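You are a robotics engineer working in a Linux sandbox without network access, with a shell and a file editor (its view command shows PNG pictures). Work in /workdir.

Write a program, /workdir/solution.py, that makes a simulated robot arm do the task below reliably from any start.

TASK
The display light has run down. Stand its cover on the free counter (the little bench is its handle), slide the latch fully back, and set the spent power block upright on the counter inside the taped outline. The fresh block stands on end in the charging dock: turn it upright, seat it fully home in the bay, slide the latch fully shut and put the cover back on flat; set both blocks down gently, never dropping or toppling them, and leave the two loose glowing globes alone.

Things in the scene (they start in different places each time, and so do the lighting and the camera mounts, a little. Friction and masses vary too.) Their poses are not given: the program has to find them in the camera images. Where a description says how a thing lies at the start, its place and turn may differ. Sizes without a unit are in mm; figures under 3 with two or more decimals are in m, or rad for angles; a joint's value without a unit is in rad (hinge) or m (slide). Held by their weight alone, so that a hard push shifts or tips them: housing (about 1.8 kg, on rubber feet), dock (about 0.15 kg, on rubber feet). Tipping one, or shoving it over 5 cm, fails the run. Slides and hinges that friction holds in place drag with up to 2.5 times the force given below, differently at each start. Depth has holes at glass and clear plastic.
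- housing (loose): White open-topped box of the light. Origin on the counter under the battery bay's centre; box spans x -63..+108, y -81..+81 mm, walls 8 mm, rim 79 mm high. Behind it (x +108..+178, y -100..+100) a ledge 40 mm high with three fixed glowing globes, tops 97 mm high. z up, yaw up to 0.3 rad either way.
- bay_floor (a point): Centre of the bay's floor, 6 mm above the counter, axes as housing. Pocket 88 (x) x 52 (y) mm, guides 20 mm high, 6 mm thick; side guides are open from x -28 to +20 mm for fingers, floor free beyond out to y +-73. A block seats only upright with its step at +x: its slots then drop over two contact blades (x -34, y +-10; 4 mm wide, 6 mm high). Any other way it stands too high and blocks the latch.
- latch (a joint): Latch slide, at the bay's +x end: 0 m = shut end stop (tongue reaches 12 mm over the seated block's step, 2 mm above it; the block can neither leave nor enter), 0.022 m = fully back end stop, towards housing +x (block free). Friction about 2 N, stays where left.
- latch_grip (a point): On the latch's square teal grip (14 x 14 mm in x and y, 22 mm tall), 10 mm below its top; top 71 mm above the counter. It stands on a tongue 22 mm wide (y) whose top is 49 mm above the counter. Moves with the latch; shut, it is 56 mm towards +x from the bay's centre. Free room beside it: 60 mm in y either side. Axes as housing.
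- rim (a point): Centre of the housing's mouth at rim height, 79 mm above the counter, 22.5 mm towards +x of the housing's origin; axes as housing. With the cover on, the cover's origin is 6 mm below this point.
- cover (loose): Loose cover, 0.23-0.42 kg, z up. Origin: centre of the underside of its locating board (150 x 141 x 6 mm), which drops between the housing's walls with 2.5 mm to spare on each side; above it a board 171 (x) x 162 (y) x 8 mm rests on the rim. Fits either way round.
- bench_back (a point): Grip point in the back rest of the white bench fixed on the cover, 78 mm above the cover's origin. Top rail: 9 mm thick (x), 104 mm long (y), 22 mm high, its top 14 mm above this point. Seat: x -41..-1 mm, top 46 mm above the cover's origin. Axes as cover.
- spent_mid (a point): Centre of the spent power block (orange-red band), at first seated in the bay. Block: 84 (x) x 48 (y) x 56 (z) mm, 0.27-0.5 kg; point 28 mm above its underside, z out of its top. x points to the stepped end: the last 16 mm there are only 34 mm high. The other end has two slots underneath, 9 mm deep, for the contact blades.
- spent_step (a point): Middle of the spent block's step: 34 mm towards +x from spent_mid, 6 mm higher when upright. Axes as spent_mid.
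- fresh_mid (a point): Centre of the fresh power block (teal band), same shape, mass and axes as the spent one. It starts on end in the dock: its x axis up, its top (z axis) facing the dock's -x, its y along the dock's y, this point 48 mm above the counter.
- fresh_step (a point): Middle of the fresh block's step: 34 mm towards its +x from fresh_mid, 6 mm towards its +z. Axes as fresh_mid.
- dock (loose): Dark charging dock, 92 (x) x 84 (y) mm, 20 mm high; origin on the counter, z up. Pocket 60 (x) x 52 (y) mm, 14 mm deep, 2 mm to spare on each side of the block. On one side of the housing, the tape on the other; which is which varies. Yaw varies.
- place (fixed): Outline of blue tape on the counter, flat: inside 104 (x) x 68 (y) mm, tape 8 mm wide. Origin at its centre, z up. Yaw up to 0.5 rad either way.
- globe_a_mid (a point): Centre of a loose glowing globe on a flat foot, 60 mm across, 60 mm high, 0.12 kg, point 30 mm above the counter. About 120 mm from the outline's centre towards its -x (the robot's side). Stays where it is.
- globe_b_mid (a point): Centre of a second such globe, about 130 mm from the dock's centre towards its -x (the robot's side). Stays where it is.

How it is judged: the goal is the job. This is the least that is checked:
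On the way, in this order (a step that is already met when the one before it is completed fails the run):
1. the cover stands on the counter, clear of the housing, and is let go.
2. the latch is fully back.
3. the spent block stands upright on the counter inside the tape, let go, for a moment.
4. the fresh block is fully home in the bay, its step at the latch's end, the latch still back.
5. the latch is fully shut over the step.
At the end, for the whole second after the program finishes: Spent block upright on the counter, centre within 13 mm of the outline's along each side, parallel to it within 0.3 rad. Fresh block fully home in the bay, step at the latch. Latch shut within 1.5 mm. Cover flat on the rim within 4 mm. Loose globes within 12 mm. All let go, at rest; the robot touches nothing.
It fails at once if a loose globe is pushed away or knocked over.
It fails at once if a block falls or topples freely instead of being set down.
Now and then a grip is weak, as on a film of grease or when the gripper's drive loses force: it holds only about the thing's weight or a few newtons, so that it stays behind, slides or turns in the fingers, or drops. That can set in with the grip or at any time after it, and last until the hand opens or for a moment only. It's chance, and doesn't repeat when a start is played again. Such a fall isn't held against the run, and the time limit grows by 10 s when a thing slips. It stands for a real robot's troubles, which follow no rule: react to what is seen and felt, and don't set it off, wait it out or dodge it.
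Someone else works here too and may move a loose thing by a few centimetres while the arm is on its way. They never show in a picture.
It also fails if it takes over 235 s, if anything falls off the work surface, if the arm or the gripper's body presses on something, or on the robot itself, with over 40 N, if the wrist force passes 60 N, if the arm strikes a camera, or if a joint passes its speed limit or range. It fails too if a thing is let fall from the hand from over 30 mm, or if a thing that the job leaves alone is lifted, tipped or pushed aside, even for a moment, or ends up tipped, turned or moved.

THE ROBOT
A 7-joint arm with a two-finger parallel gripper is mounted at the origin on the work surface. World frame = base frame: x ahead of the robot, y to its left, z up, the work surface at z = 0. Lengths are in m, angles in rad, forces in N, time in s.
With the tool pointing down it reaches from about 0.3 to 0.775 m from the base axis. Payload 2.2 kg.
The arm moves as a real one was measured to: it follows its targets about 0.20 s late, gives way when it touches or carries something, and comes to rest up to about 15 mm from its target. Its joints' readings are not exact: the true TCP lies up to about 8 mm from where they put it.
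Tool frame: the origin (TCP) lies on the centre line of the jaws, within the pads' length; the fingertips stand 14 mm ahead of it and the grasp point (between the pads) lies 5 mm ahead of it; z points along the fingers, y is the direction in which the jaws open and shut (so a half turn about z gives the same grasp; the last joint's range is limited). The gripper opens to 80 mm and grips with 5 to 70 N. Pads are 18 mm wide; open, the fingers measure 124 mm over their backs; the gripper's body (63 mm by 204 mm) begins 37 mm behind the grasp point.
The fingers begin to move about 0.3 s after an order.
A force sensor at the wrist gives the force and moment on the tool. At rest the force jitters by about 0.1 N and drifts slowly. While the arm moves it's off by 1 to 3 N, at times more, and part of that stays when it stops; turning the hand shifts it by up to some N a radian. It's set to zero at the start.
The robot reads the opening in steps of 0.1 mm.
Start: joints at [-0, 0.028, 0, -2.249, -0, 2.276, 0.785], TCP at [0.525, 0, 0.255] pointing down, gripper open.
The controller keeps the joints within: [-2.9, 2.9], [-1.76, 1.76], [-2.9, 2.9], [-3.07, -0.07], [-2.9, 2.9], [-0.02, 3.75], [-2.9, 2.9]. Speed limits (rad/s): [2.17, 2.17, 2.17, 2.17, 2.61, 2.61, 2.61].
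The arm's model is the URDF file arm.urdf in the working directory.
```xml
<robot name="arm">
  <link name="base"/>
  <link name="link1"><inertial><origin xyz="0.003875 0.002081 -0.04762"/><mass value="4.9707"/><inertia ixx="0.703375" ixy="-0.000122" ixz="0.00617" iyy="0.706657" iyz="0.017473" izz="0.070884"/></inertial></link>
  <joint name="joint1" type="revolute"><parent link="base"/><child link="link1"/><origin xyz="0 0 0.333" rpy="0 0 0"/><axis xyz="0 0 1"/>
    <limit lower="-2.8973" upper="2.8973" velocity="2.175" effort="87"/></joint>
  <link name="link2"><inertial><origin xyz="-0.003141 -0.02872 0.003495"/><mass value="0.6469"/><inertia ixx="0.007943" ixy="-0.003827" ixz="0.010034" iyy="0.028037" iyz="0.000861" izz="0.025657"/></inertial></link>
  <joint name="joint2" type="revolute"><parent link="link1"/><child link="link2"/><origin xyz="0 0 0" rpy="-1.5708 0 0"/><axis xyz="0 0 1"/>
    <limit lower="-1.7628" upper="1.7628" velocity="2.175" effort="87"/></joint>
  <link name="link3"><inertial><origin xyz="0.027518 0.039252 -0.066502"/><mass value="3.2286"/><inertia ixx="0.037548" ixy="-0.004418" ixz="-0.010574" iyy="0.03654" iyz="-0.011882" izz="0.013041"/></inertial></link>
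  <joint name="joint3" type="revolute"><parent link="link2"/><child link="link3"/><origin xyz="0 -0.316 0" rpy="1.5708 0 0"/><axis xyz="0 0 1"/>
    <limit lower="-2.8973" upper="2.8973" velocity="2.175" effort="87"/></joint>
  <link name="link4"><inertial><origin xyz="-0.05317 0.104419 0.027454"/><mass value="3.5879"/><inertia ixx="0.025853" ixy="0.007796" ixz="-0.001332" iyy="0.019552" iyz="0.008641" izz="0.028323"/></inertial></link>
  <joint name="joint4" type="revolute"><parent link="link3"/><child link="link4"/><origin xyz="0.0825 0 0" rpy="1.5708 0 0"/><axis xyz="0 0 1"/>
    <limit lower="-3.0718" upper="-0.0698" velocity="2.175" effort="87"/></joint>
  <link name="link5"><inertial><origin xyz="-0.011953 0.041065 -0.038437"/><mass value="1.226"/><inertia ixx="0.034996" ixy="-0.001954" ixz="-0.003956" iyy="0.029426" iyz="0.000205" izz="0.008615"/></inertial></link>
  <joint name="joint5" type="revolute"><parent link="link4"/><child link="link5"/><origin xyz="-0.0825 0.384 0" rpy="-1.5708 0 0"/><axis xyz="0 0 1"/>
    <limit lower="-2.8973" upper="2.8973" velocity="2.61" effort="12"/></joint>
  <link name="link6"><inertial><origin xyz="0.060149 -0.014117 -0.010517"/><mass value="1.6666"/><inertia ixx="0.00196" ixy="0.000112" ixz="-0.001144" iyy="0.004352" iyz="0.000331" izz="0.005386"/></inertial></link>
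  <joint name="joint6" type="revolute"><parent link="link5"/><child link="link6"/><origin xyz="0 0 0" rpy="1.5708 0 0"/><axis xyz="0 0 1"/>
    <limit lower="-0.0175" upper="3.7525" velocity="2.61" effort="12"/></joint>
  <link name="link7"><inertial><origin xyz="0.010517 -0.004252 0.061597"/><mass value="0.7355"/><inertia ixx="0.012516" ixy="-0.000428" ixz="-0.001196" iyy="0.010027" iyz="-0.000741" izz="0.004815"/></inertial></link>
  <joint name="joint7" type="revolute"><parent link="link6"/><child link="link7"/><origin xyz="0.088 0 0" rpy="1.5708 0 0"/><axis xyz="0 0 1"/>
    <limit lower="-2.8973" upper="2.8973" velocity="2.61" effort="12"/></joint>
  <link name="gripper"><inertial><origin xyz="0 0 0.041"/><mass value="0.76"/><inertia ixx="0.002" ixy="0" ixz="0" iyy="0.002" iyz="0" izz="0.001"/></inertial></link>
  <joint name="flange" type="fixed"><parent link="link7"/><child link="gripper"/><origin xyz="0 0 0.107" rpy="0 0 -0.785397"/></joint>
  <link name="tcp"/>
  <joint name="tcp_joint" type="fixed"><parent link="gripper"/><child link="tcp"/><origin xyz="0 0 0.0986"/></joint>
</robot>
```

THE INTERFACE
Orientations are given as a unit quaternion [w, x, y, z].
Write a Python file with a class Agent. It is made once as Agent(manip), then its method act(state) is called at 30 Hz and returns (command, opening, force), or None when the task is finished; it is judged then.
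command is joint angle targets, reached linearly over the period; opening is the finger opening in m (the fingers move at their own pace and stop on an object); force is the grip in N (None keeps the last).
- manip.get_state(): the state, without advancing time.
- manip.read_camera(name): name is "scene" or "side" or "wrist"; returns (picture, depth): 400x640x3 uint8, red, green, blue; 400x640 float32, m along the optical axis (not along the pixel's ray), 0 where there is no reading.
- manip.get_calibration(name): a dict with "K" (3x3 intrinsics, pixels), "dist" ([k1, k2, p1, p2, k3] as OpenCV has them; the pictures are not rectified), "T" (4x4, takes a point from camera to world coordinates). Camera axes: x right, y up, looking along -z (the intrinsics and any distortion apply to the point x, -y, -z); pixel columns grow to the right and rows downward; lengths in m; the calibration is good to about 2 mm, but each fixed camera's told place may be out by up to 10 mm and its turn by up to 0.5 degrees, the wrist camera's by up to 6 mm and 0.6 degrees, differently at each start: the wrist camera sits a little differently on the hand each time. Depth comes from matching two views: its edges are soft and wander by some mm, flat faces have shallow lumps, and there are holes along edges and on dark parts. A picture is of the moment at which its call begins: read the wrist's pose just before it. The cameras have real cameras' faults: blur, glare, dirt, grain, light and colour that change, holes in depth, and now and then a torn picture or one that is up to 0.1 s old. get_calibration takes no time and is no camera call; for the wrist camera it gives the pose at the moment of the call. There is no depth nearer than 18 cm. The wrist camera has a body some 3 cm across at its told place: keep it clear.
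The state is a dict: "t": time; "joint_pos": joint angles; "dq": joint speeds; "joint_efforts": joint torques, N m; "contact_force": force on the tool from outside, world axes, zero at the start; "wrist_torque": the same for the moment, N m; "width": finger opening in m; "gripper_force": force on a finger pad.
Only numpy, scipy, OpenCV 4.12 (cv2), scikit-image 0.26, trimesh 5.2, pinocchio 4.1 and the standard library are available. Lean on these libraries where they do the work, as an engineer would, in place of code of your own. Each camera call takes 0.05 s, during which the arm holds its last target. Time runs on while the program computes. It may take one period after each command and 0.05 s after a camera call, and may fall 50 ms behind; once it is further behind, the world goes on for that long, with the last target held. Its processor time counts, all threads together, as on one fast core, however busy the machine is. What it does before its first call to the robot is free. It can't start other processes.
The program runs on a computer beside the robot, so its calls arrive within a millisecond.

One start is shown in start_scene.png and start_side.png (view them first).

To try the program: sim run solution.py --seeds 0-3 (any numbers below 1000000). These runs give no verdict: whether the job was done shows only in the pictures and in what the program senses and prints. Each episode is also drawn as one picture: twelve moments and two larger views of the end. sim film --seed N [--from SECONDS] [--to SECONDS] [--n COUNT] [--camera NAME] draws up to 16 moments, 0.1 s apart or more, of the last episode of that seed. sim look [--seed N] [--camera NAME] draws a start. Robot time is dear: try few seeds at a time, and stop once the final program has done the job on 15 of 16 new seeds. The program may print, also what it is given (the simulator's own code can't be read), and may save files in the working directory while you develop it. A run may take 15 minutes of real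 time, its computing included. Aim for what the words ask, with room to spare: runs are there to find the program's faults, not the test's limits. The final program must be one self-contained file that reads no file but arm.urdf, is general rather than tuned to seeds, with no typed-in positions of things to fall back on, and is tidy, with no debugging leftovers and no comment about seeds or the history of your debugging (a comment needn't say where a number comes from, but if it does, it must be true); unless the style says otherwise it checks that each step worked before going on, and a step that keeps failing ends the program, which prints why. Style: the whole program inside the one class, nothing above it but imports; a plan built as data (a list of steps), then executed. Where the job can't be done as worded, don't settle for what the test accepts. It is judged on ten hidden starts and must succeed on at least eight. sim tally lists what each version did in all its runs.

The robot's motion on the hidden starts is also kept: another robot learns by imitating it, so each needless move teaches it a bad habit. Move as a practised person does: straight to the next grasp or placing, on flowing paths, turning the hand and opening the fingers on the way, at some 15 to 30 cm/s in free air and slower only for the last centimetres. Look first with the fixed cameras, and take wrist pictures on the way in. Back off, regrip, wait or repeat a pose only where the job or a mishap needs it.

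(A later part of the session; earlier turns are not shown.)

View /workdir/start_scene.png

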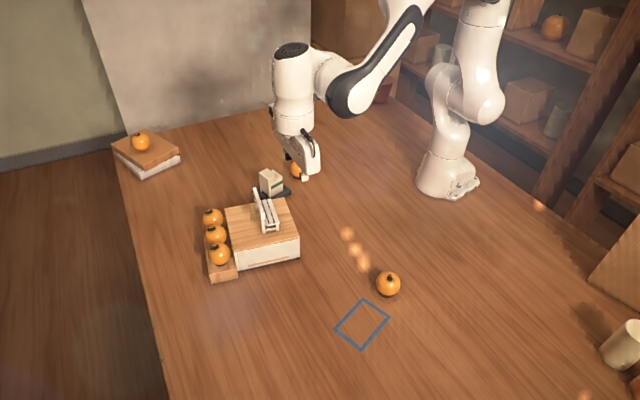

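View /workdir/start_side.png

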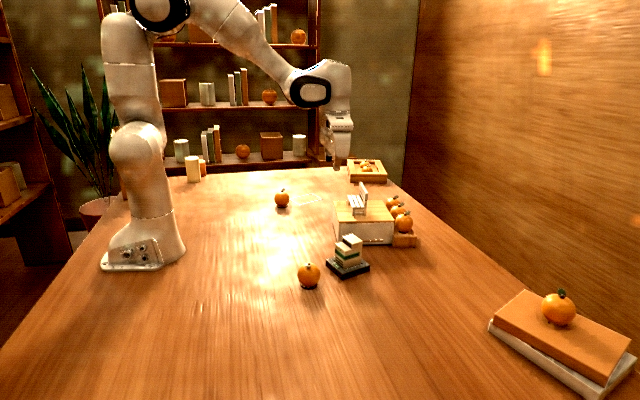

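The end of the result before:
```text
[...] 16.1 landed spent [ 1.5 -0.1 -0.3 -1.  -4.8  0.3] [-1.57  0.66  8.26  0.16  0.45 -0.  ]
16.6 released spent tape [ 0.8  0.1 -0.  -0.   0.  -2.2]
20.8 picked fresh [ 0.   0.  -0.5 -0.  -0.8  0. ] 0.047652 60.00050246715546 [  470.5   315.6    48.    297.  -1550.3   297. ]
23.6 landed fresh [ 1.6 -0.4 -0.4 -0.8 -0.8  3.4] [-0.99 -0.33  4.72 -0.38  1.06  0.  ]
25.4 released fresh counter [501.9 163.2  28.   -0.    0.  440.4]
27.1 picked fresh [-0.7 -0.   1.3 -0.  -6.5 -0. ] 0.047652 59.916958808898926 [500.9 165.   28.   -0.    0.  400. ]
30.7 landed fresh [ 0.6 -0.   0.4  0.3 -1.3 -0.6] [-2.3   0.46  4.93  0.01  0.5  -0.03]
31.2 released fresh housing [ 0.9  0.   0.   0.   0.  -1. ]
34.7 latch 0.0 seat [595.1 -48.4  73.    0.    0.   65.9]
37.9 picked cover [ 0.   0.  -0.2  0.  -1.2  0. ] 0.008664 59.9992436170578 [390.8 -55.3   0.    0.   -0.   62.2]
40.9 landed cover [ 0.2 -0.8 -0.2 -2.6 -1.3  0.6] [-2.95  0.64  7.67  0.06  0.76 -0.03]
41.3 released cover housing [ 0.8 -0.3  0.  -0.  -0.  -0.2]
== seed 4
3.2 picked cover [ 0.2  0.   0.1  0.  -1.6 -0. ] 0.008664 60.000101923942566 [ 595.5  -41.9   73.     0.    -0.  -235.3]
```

```bash
cd /workdir; python show.py 4 eifp; cp a.png c.png; python show.py 2 eif 8 13;python show.py 2 p 9 14; python show.py 2 eifv 29.5 36; python - <<'E'
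import pickle
L=pickle.load(open('data/r4.pkl','rb'))
for x in L['ticks'][-8:]: print(round(x[0]['t'],2),x[0]['contact_force'].round(1),x[3][:3,3].round(4))
E
```

View /workdir/b.png

View /workdir/a.png

View /workdir/pics/film_25_3.png

```text
== seed 4
0.0 icp housing [ 569.9  -34.8    0.     0.    -0.  -238.2] 0.86
0.0 icp dock [ 511.1  246.3    0.     0.    -0.  -145.9] 0.92
0.0 icp globe_a [ -2.5  -3.5   0.    0.   -0.  -13.8] 0.96
0.0 icp globe_b [ -1.5   2.8   0.    0.   -0.  -30.2] 0.88
1.2    #3 cover [ -1.2  -3.1   0.2   0.    0.  -78.2] q0.59 v0.22 z0.232
1.4    #4 cover [  0.2  -0.2   0.1   0.    0.  -25.2] q0.61 v0.20 z0.220
1.7    #5 cover [ 0.9  0.5 -0.2  0.   0.  -8.8] q0.40 v0.20 z0.209
2.0    #6 cover [ 5.1 -0.7 -3.6  0.  -0.  62.9] q0.74 v0.02 z0.194
2.3    #7 cover [-0.8  0.6  0.  -0.   0.  -2.1] q0.87 v0.03 z0.174
2.6    #8 cover [-0.1  0.3 -1.  -0.  -0.   5.4] q0.70 v0.00 z0.155
2.8 icp housing [ -1.2   7.3   0.    0.   -0.  -30.6] 0.9
2.8 icp housing [-1.4 -0.9  0.   0.  -0.  -3.4] 0.94
3.2 picked cover [ 0.2  0.   0.1  0.  -1.6 -0. ] 0.008664 60.000101923942566 [ 595.5  -41.9   73.     0.    -0.  -235.3]
3.2    #9 cover* [ 0.3 -0.5  2.1 -0.5 -2.1 -6.4] q0.84 v0.00 z0.152
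3.8    #10 cover* [ 0.3 -0.5  2.2 -0.8 -1.9 -6.2] q0.84 v0.01 z0.160
4.6    #11 cover* [ 0.4 -0.4  2.2 -0.3  1.4 -7.1] q0.73 v0.25 z0.179
4.8    #12 cover* [ 0.7 -0.4  2.2  0.6 -7.5 -7.8] q0.60 v0.06 z0.143
5.1    #13 cover* [ 0.3 -0.4  2.2 -0.  -2.4 -6.5] q0.91 v0.01 z0.107
5.4    #14 cover* [ 0.3 -0.4  2.1  0.2 -1.9 -6.3] q0.88 v0.00 z0.092
5.7    #15 cover* [ 0.4 -0.4  2.   0.2 -0.7 -6.2] q0.91 v0.00 z0.084
== seed 2
8.2    #17 housing+spent [-3.  -5.9  1.3 -0.  -0.  19.7] q0.59 v0.12 z0.110
8.4    #18 housing+spent [-1.8 -4.2  1.9  0.  -0.   3.4] q0.59 v0.02 z0.091
8.7    #19 housing+spent [-1.6 -2.7  1.  -0.  -0.   1.8] q0.60 v0.00 z0.072
9.0 icp housing [ 0.6  2.2  0.   0.  -0.  -9. ] 0.88
9.0 icp housing [0.7 2.2 0.  0.  0.  3.5] 0.91
10.9 latch 0.022 seat [ 618.5  -23.6   73.     0.    -0.  -234.3]
11.7    #21 housing+spent [-4.2 -4.8  0.5  0.  -0.  47.3] q0.46 v0.13 z0.056
12.0    #22 housing+spent [ 1.  -0.2  0.5 -0.  -0.   5. ] q0.00 v0.12 z0.053
12.3    #23 housing+spent [-1.  -1.4 -0.5 -0.   0.  -5.8] q0.43 v0.01 z0.049
12.4 icp dock [ 5.  -1.3  0.   0.   0.  74.2] 0.98
12.4 icp cover [ -3.6  -0.9  -0.    0.    0.  -31.8] 0.91
12.4 icp globe_a [  4.7  -2.8   0.    0.    0.  135.7] 0.94
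12.4 icp globe_b [ -6.8   0.7   0.    0.    0.  151. ] 0.96
12.7 picked spent [ -0.3  -0.   -1.1   0.  -50.9  -0. ] 0.047652 59.98919606208801 [ 596.4  -18.7   34.     0.    -0.  -232.9]
12.7    #24 latch [-0.1  0.5  0.   0.   0.   0.8] q0.94 v0.00 z0.050
12.7    #24 spent* [ -0.5  -0.3  -1.1   0.1 -51.2   0.1] q0.59 v0.00 z0.050
== seed 2
== seed 2
29.6    #53 fresh* [ 0.1 -0.1  1.2 -0.2  3.5  4.4] q0.85 v0.03 z0.136
29.6    #53 housing+latch [ 0.  -1.8  2.2 -0.   0.   1.9] q0.88 v0.03 z0.136
29.9    #54 fresh* [ 0.  -0.2  1.3 -0.2  6.1  5.2] q0.86 v0.01 z0.107
29.9    #54 housing+latch [ -0.1   0.4   1.2  -0.   -0.  -13.1] q0.50 v0.01 z0.107
30.1    #55 fresh* [-0.  -0.2  1.4 -0.3 10.6  6.3] q0.85 v0.01 z0.085
30.1    #55 housing+latch [ 0.1 -0.2 -1.7 -0.   0.  -4. ] q0.75 v0.01 z0.085
30.4    #56 fresh* [ 0.  -0.2  1.  -0.4  0.9  6.6] q0.82 v0.00 z0.078
30.4    #56 housing+latch [-0.1 -0.1  1.  -0.  -0.  -0.4] q0.74 v0.00 z0.078
30.7    #57 fresh* [-0.1 -0.1  1.1 -0.5  1.8  6.4] q0.80 v0.00 z0.070
30.7    #57 housing+latch [-0.1 -0.2  0.1 -0.   0.   1.9] q0.70 v0.00 z0.070
31.0    #58 fresh* [-0.3 -0.1  2.2 -0.2 38.5  3.2] q0.73 v0.00 z0.062
31.0    #58 housing+latch [ 0.1  0.3  1.5 -0.  -0.  -5. ] q0.39 v0.00 z0.062
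31.3    #59 fresh* [ -0.   -0.1  -0.2  -0.2 -44.    4.2] q0.53 v0.00 z0.054
31.3    #59 housing+latch [-0.   0.   1.5 -0.  -0.  -2.5] q0.56 v0.00 z0.054
31.6 landed fresh [ 0.5  0.1  0.2 -0.2 -1.  -1.3] [-2.64  1.04  7.56 -0.08  0.67 -0.06]
32.0 released fresh housing [ 0.9  0.5  0.  -0.  -0.  -9.2]
32.0    #60 fresh [  0.8   0.5   0.2   0.    0.  -14.1] q0.73 v0.01 z0.051
32.6    #61 housing+fresh [-0.4 -0.3  0.6 -0.  -0.   0.5] q0.00 v0.12 z0.055
32.9    #62 housing+fresh [-5.8 -0.2  0.6 -0.  -0.   2.1] q0.65 v0.12 z0.060
33.2    #63 housing+fresh [  0.2 -11.3  -0.2   0.    0.  103.6] q0.56 v0.01 z0.063
33.3 icp housing [   1.2   12.6    0.     0.    -0.  -108.9] 0.9
33.3 icp housing [   1.1   12.7    0.     0.    -0.  -110.8] 0.89
35.5 latch 0.0 seat [ 617.5  -33.3   73.     0.    -0.  -164.7]
35.5    #64 housing+fresh [ -2.7   3.6  -0.8  -0.    0.  -97. ] q0.45 v0.00 z0.062
35.5    #64 latch [-0.6 -0.4 -0.  -0.   0.   0.9] q0.00 v0.00 z0.062
5.44 [ 2.9 -0.8 -4. ] [ 0.3891 -0.0101  0.0884]
5.47 [ 3.5 -1.1 -4.4] [ 0.3892 -0.0101  0.0875]
5.51 [ 3.4 -0.7 -3.9] [ 0.3893 -0.0102  0.0866]
5.54 [ 3.3 -1.  -4.4] [ 0.3893 -0.0102  0.0857]
5.58 [ 3.5 -0.8 -4. ] [ 0.3894 -0.0102  0.0849]
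5.61 [ 3.5 -0.8 -3.9] [ 0.3894 -0.0103  0.084 ]
5.64 [ 3.4 -0.5 -3.9] [ 0.3894 -0.0103  0.0831]
5.72 [ 3.4 -1.1 -3.4] [ 0.3895 -0.0104  0.0808]
```

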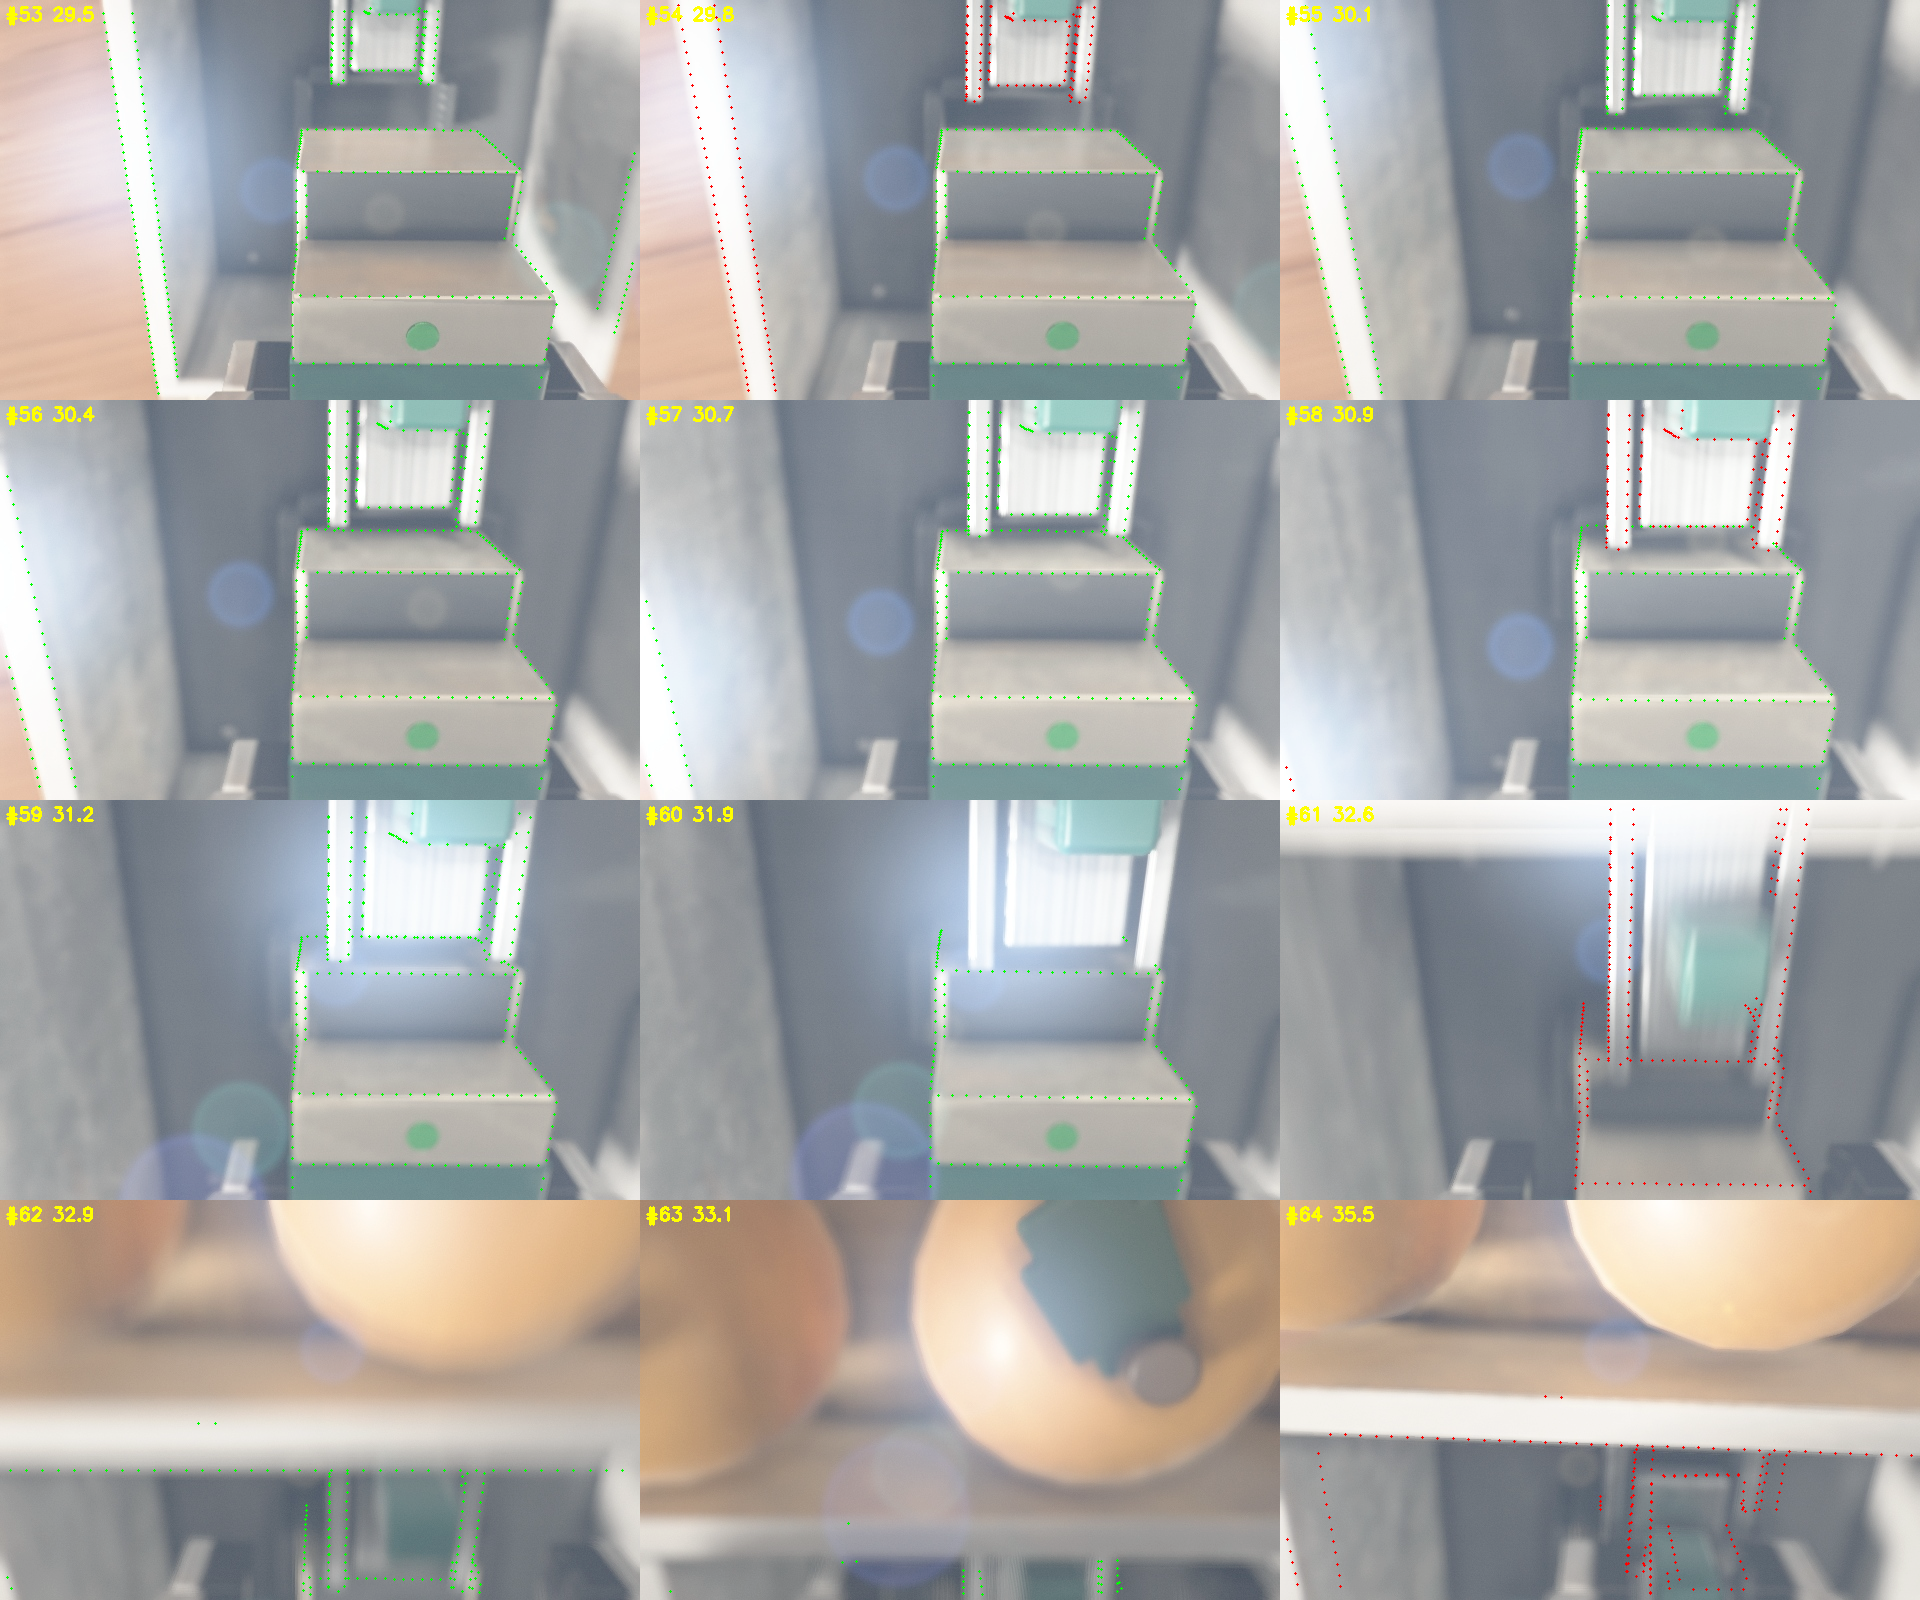

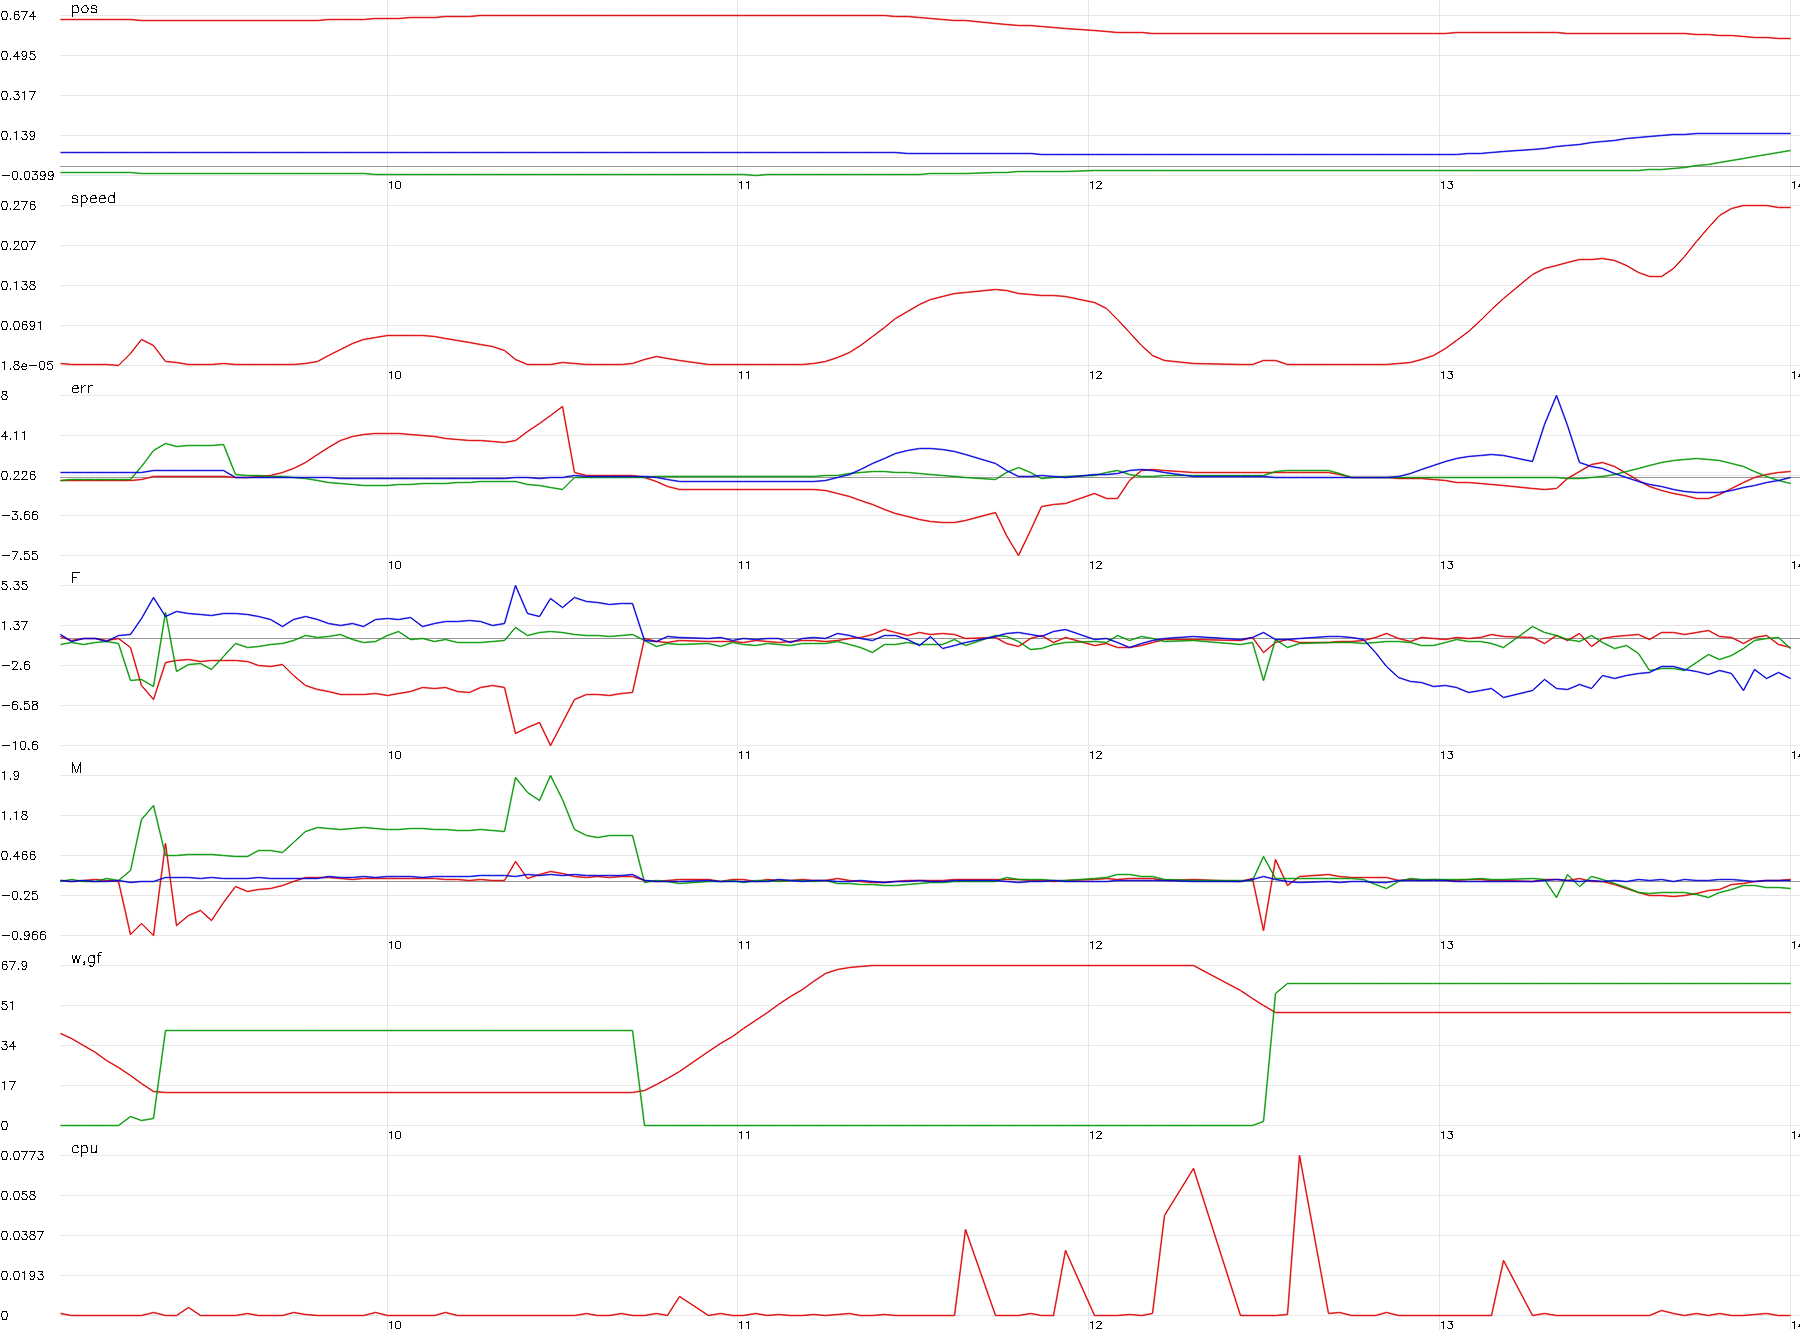

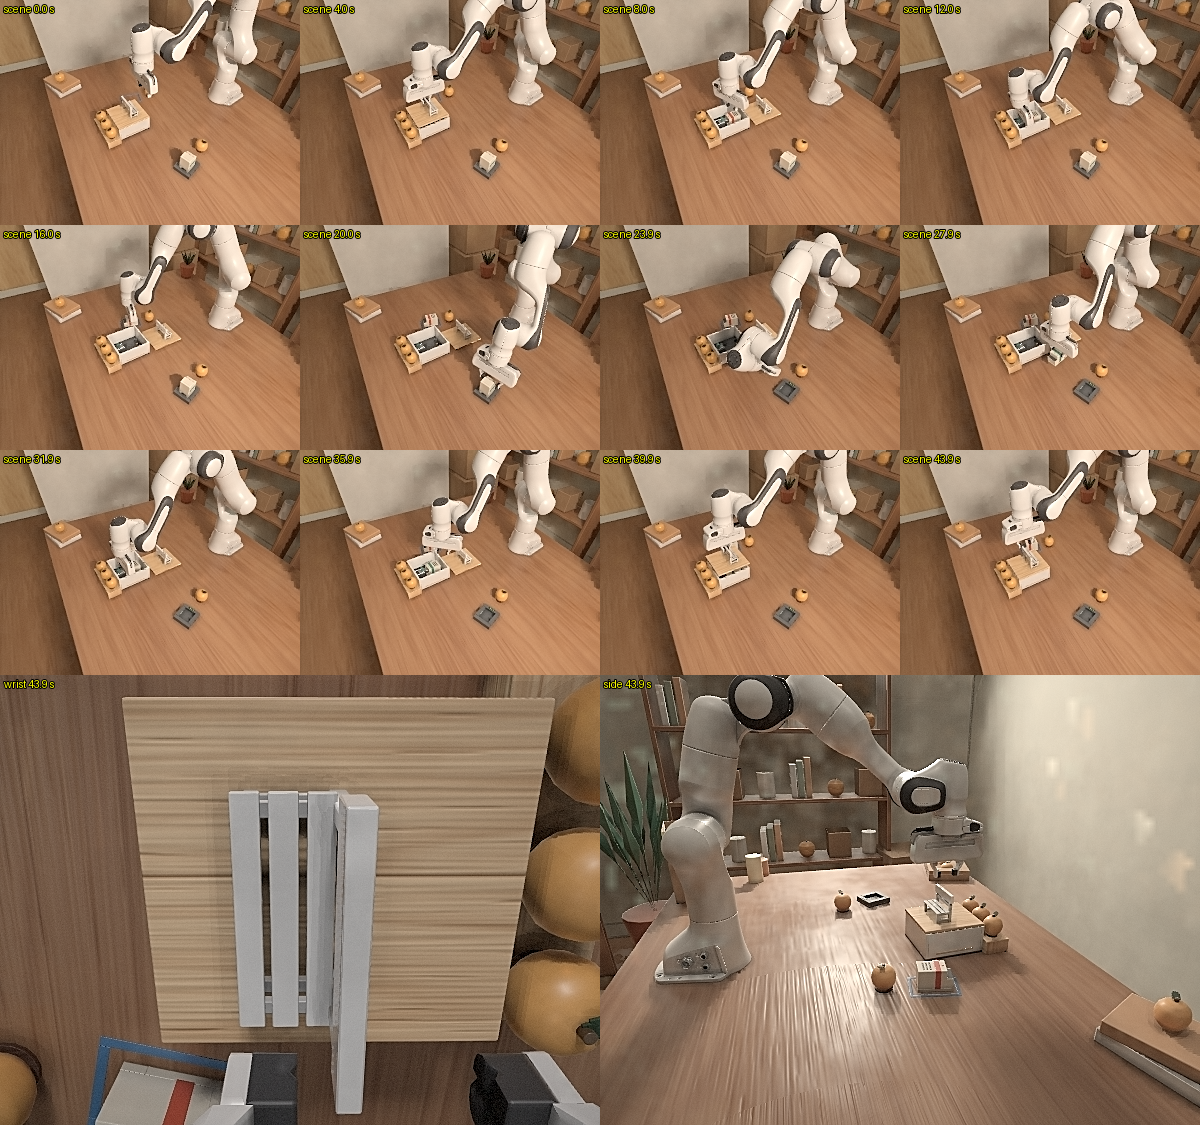

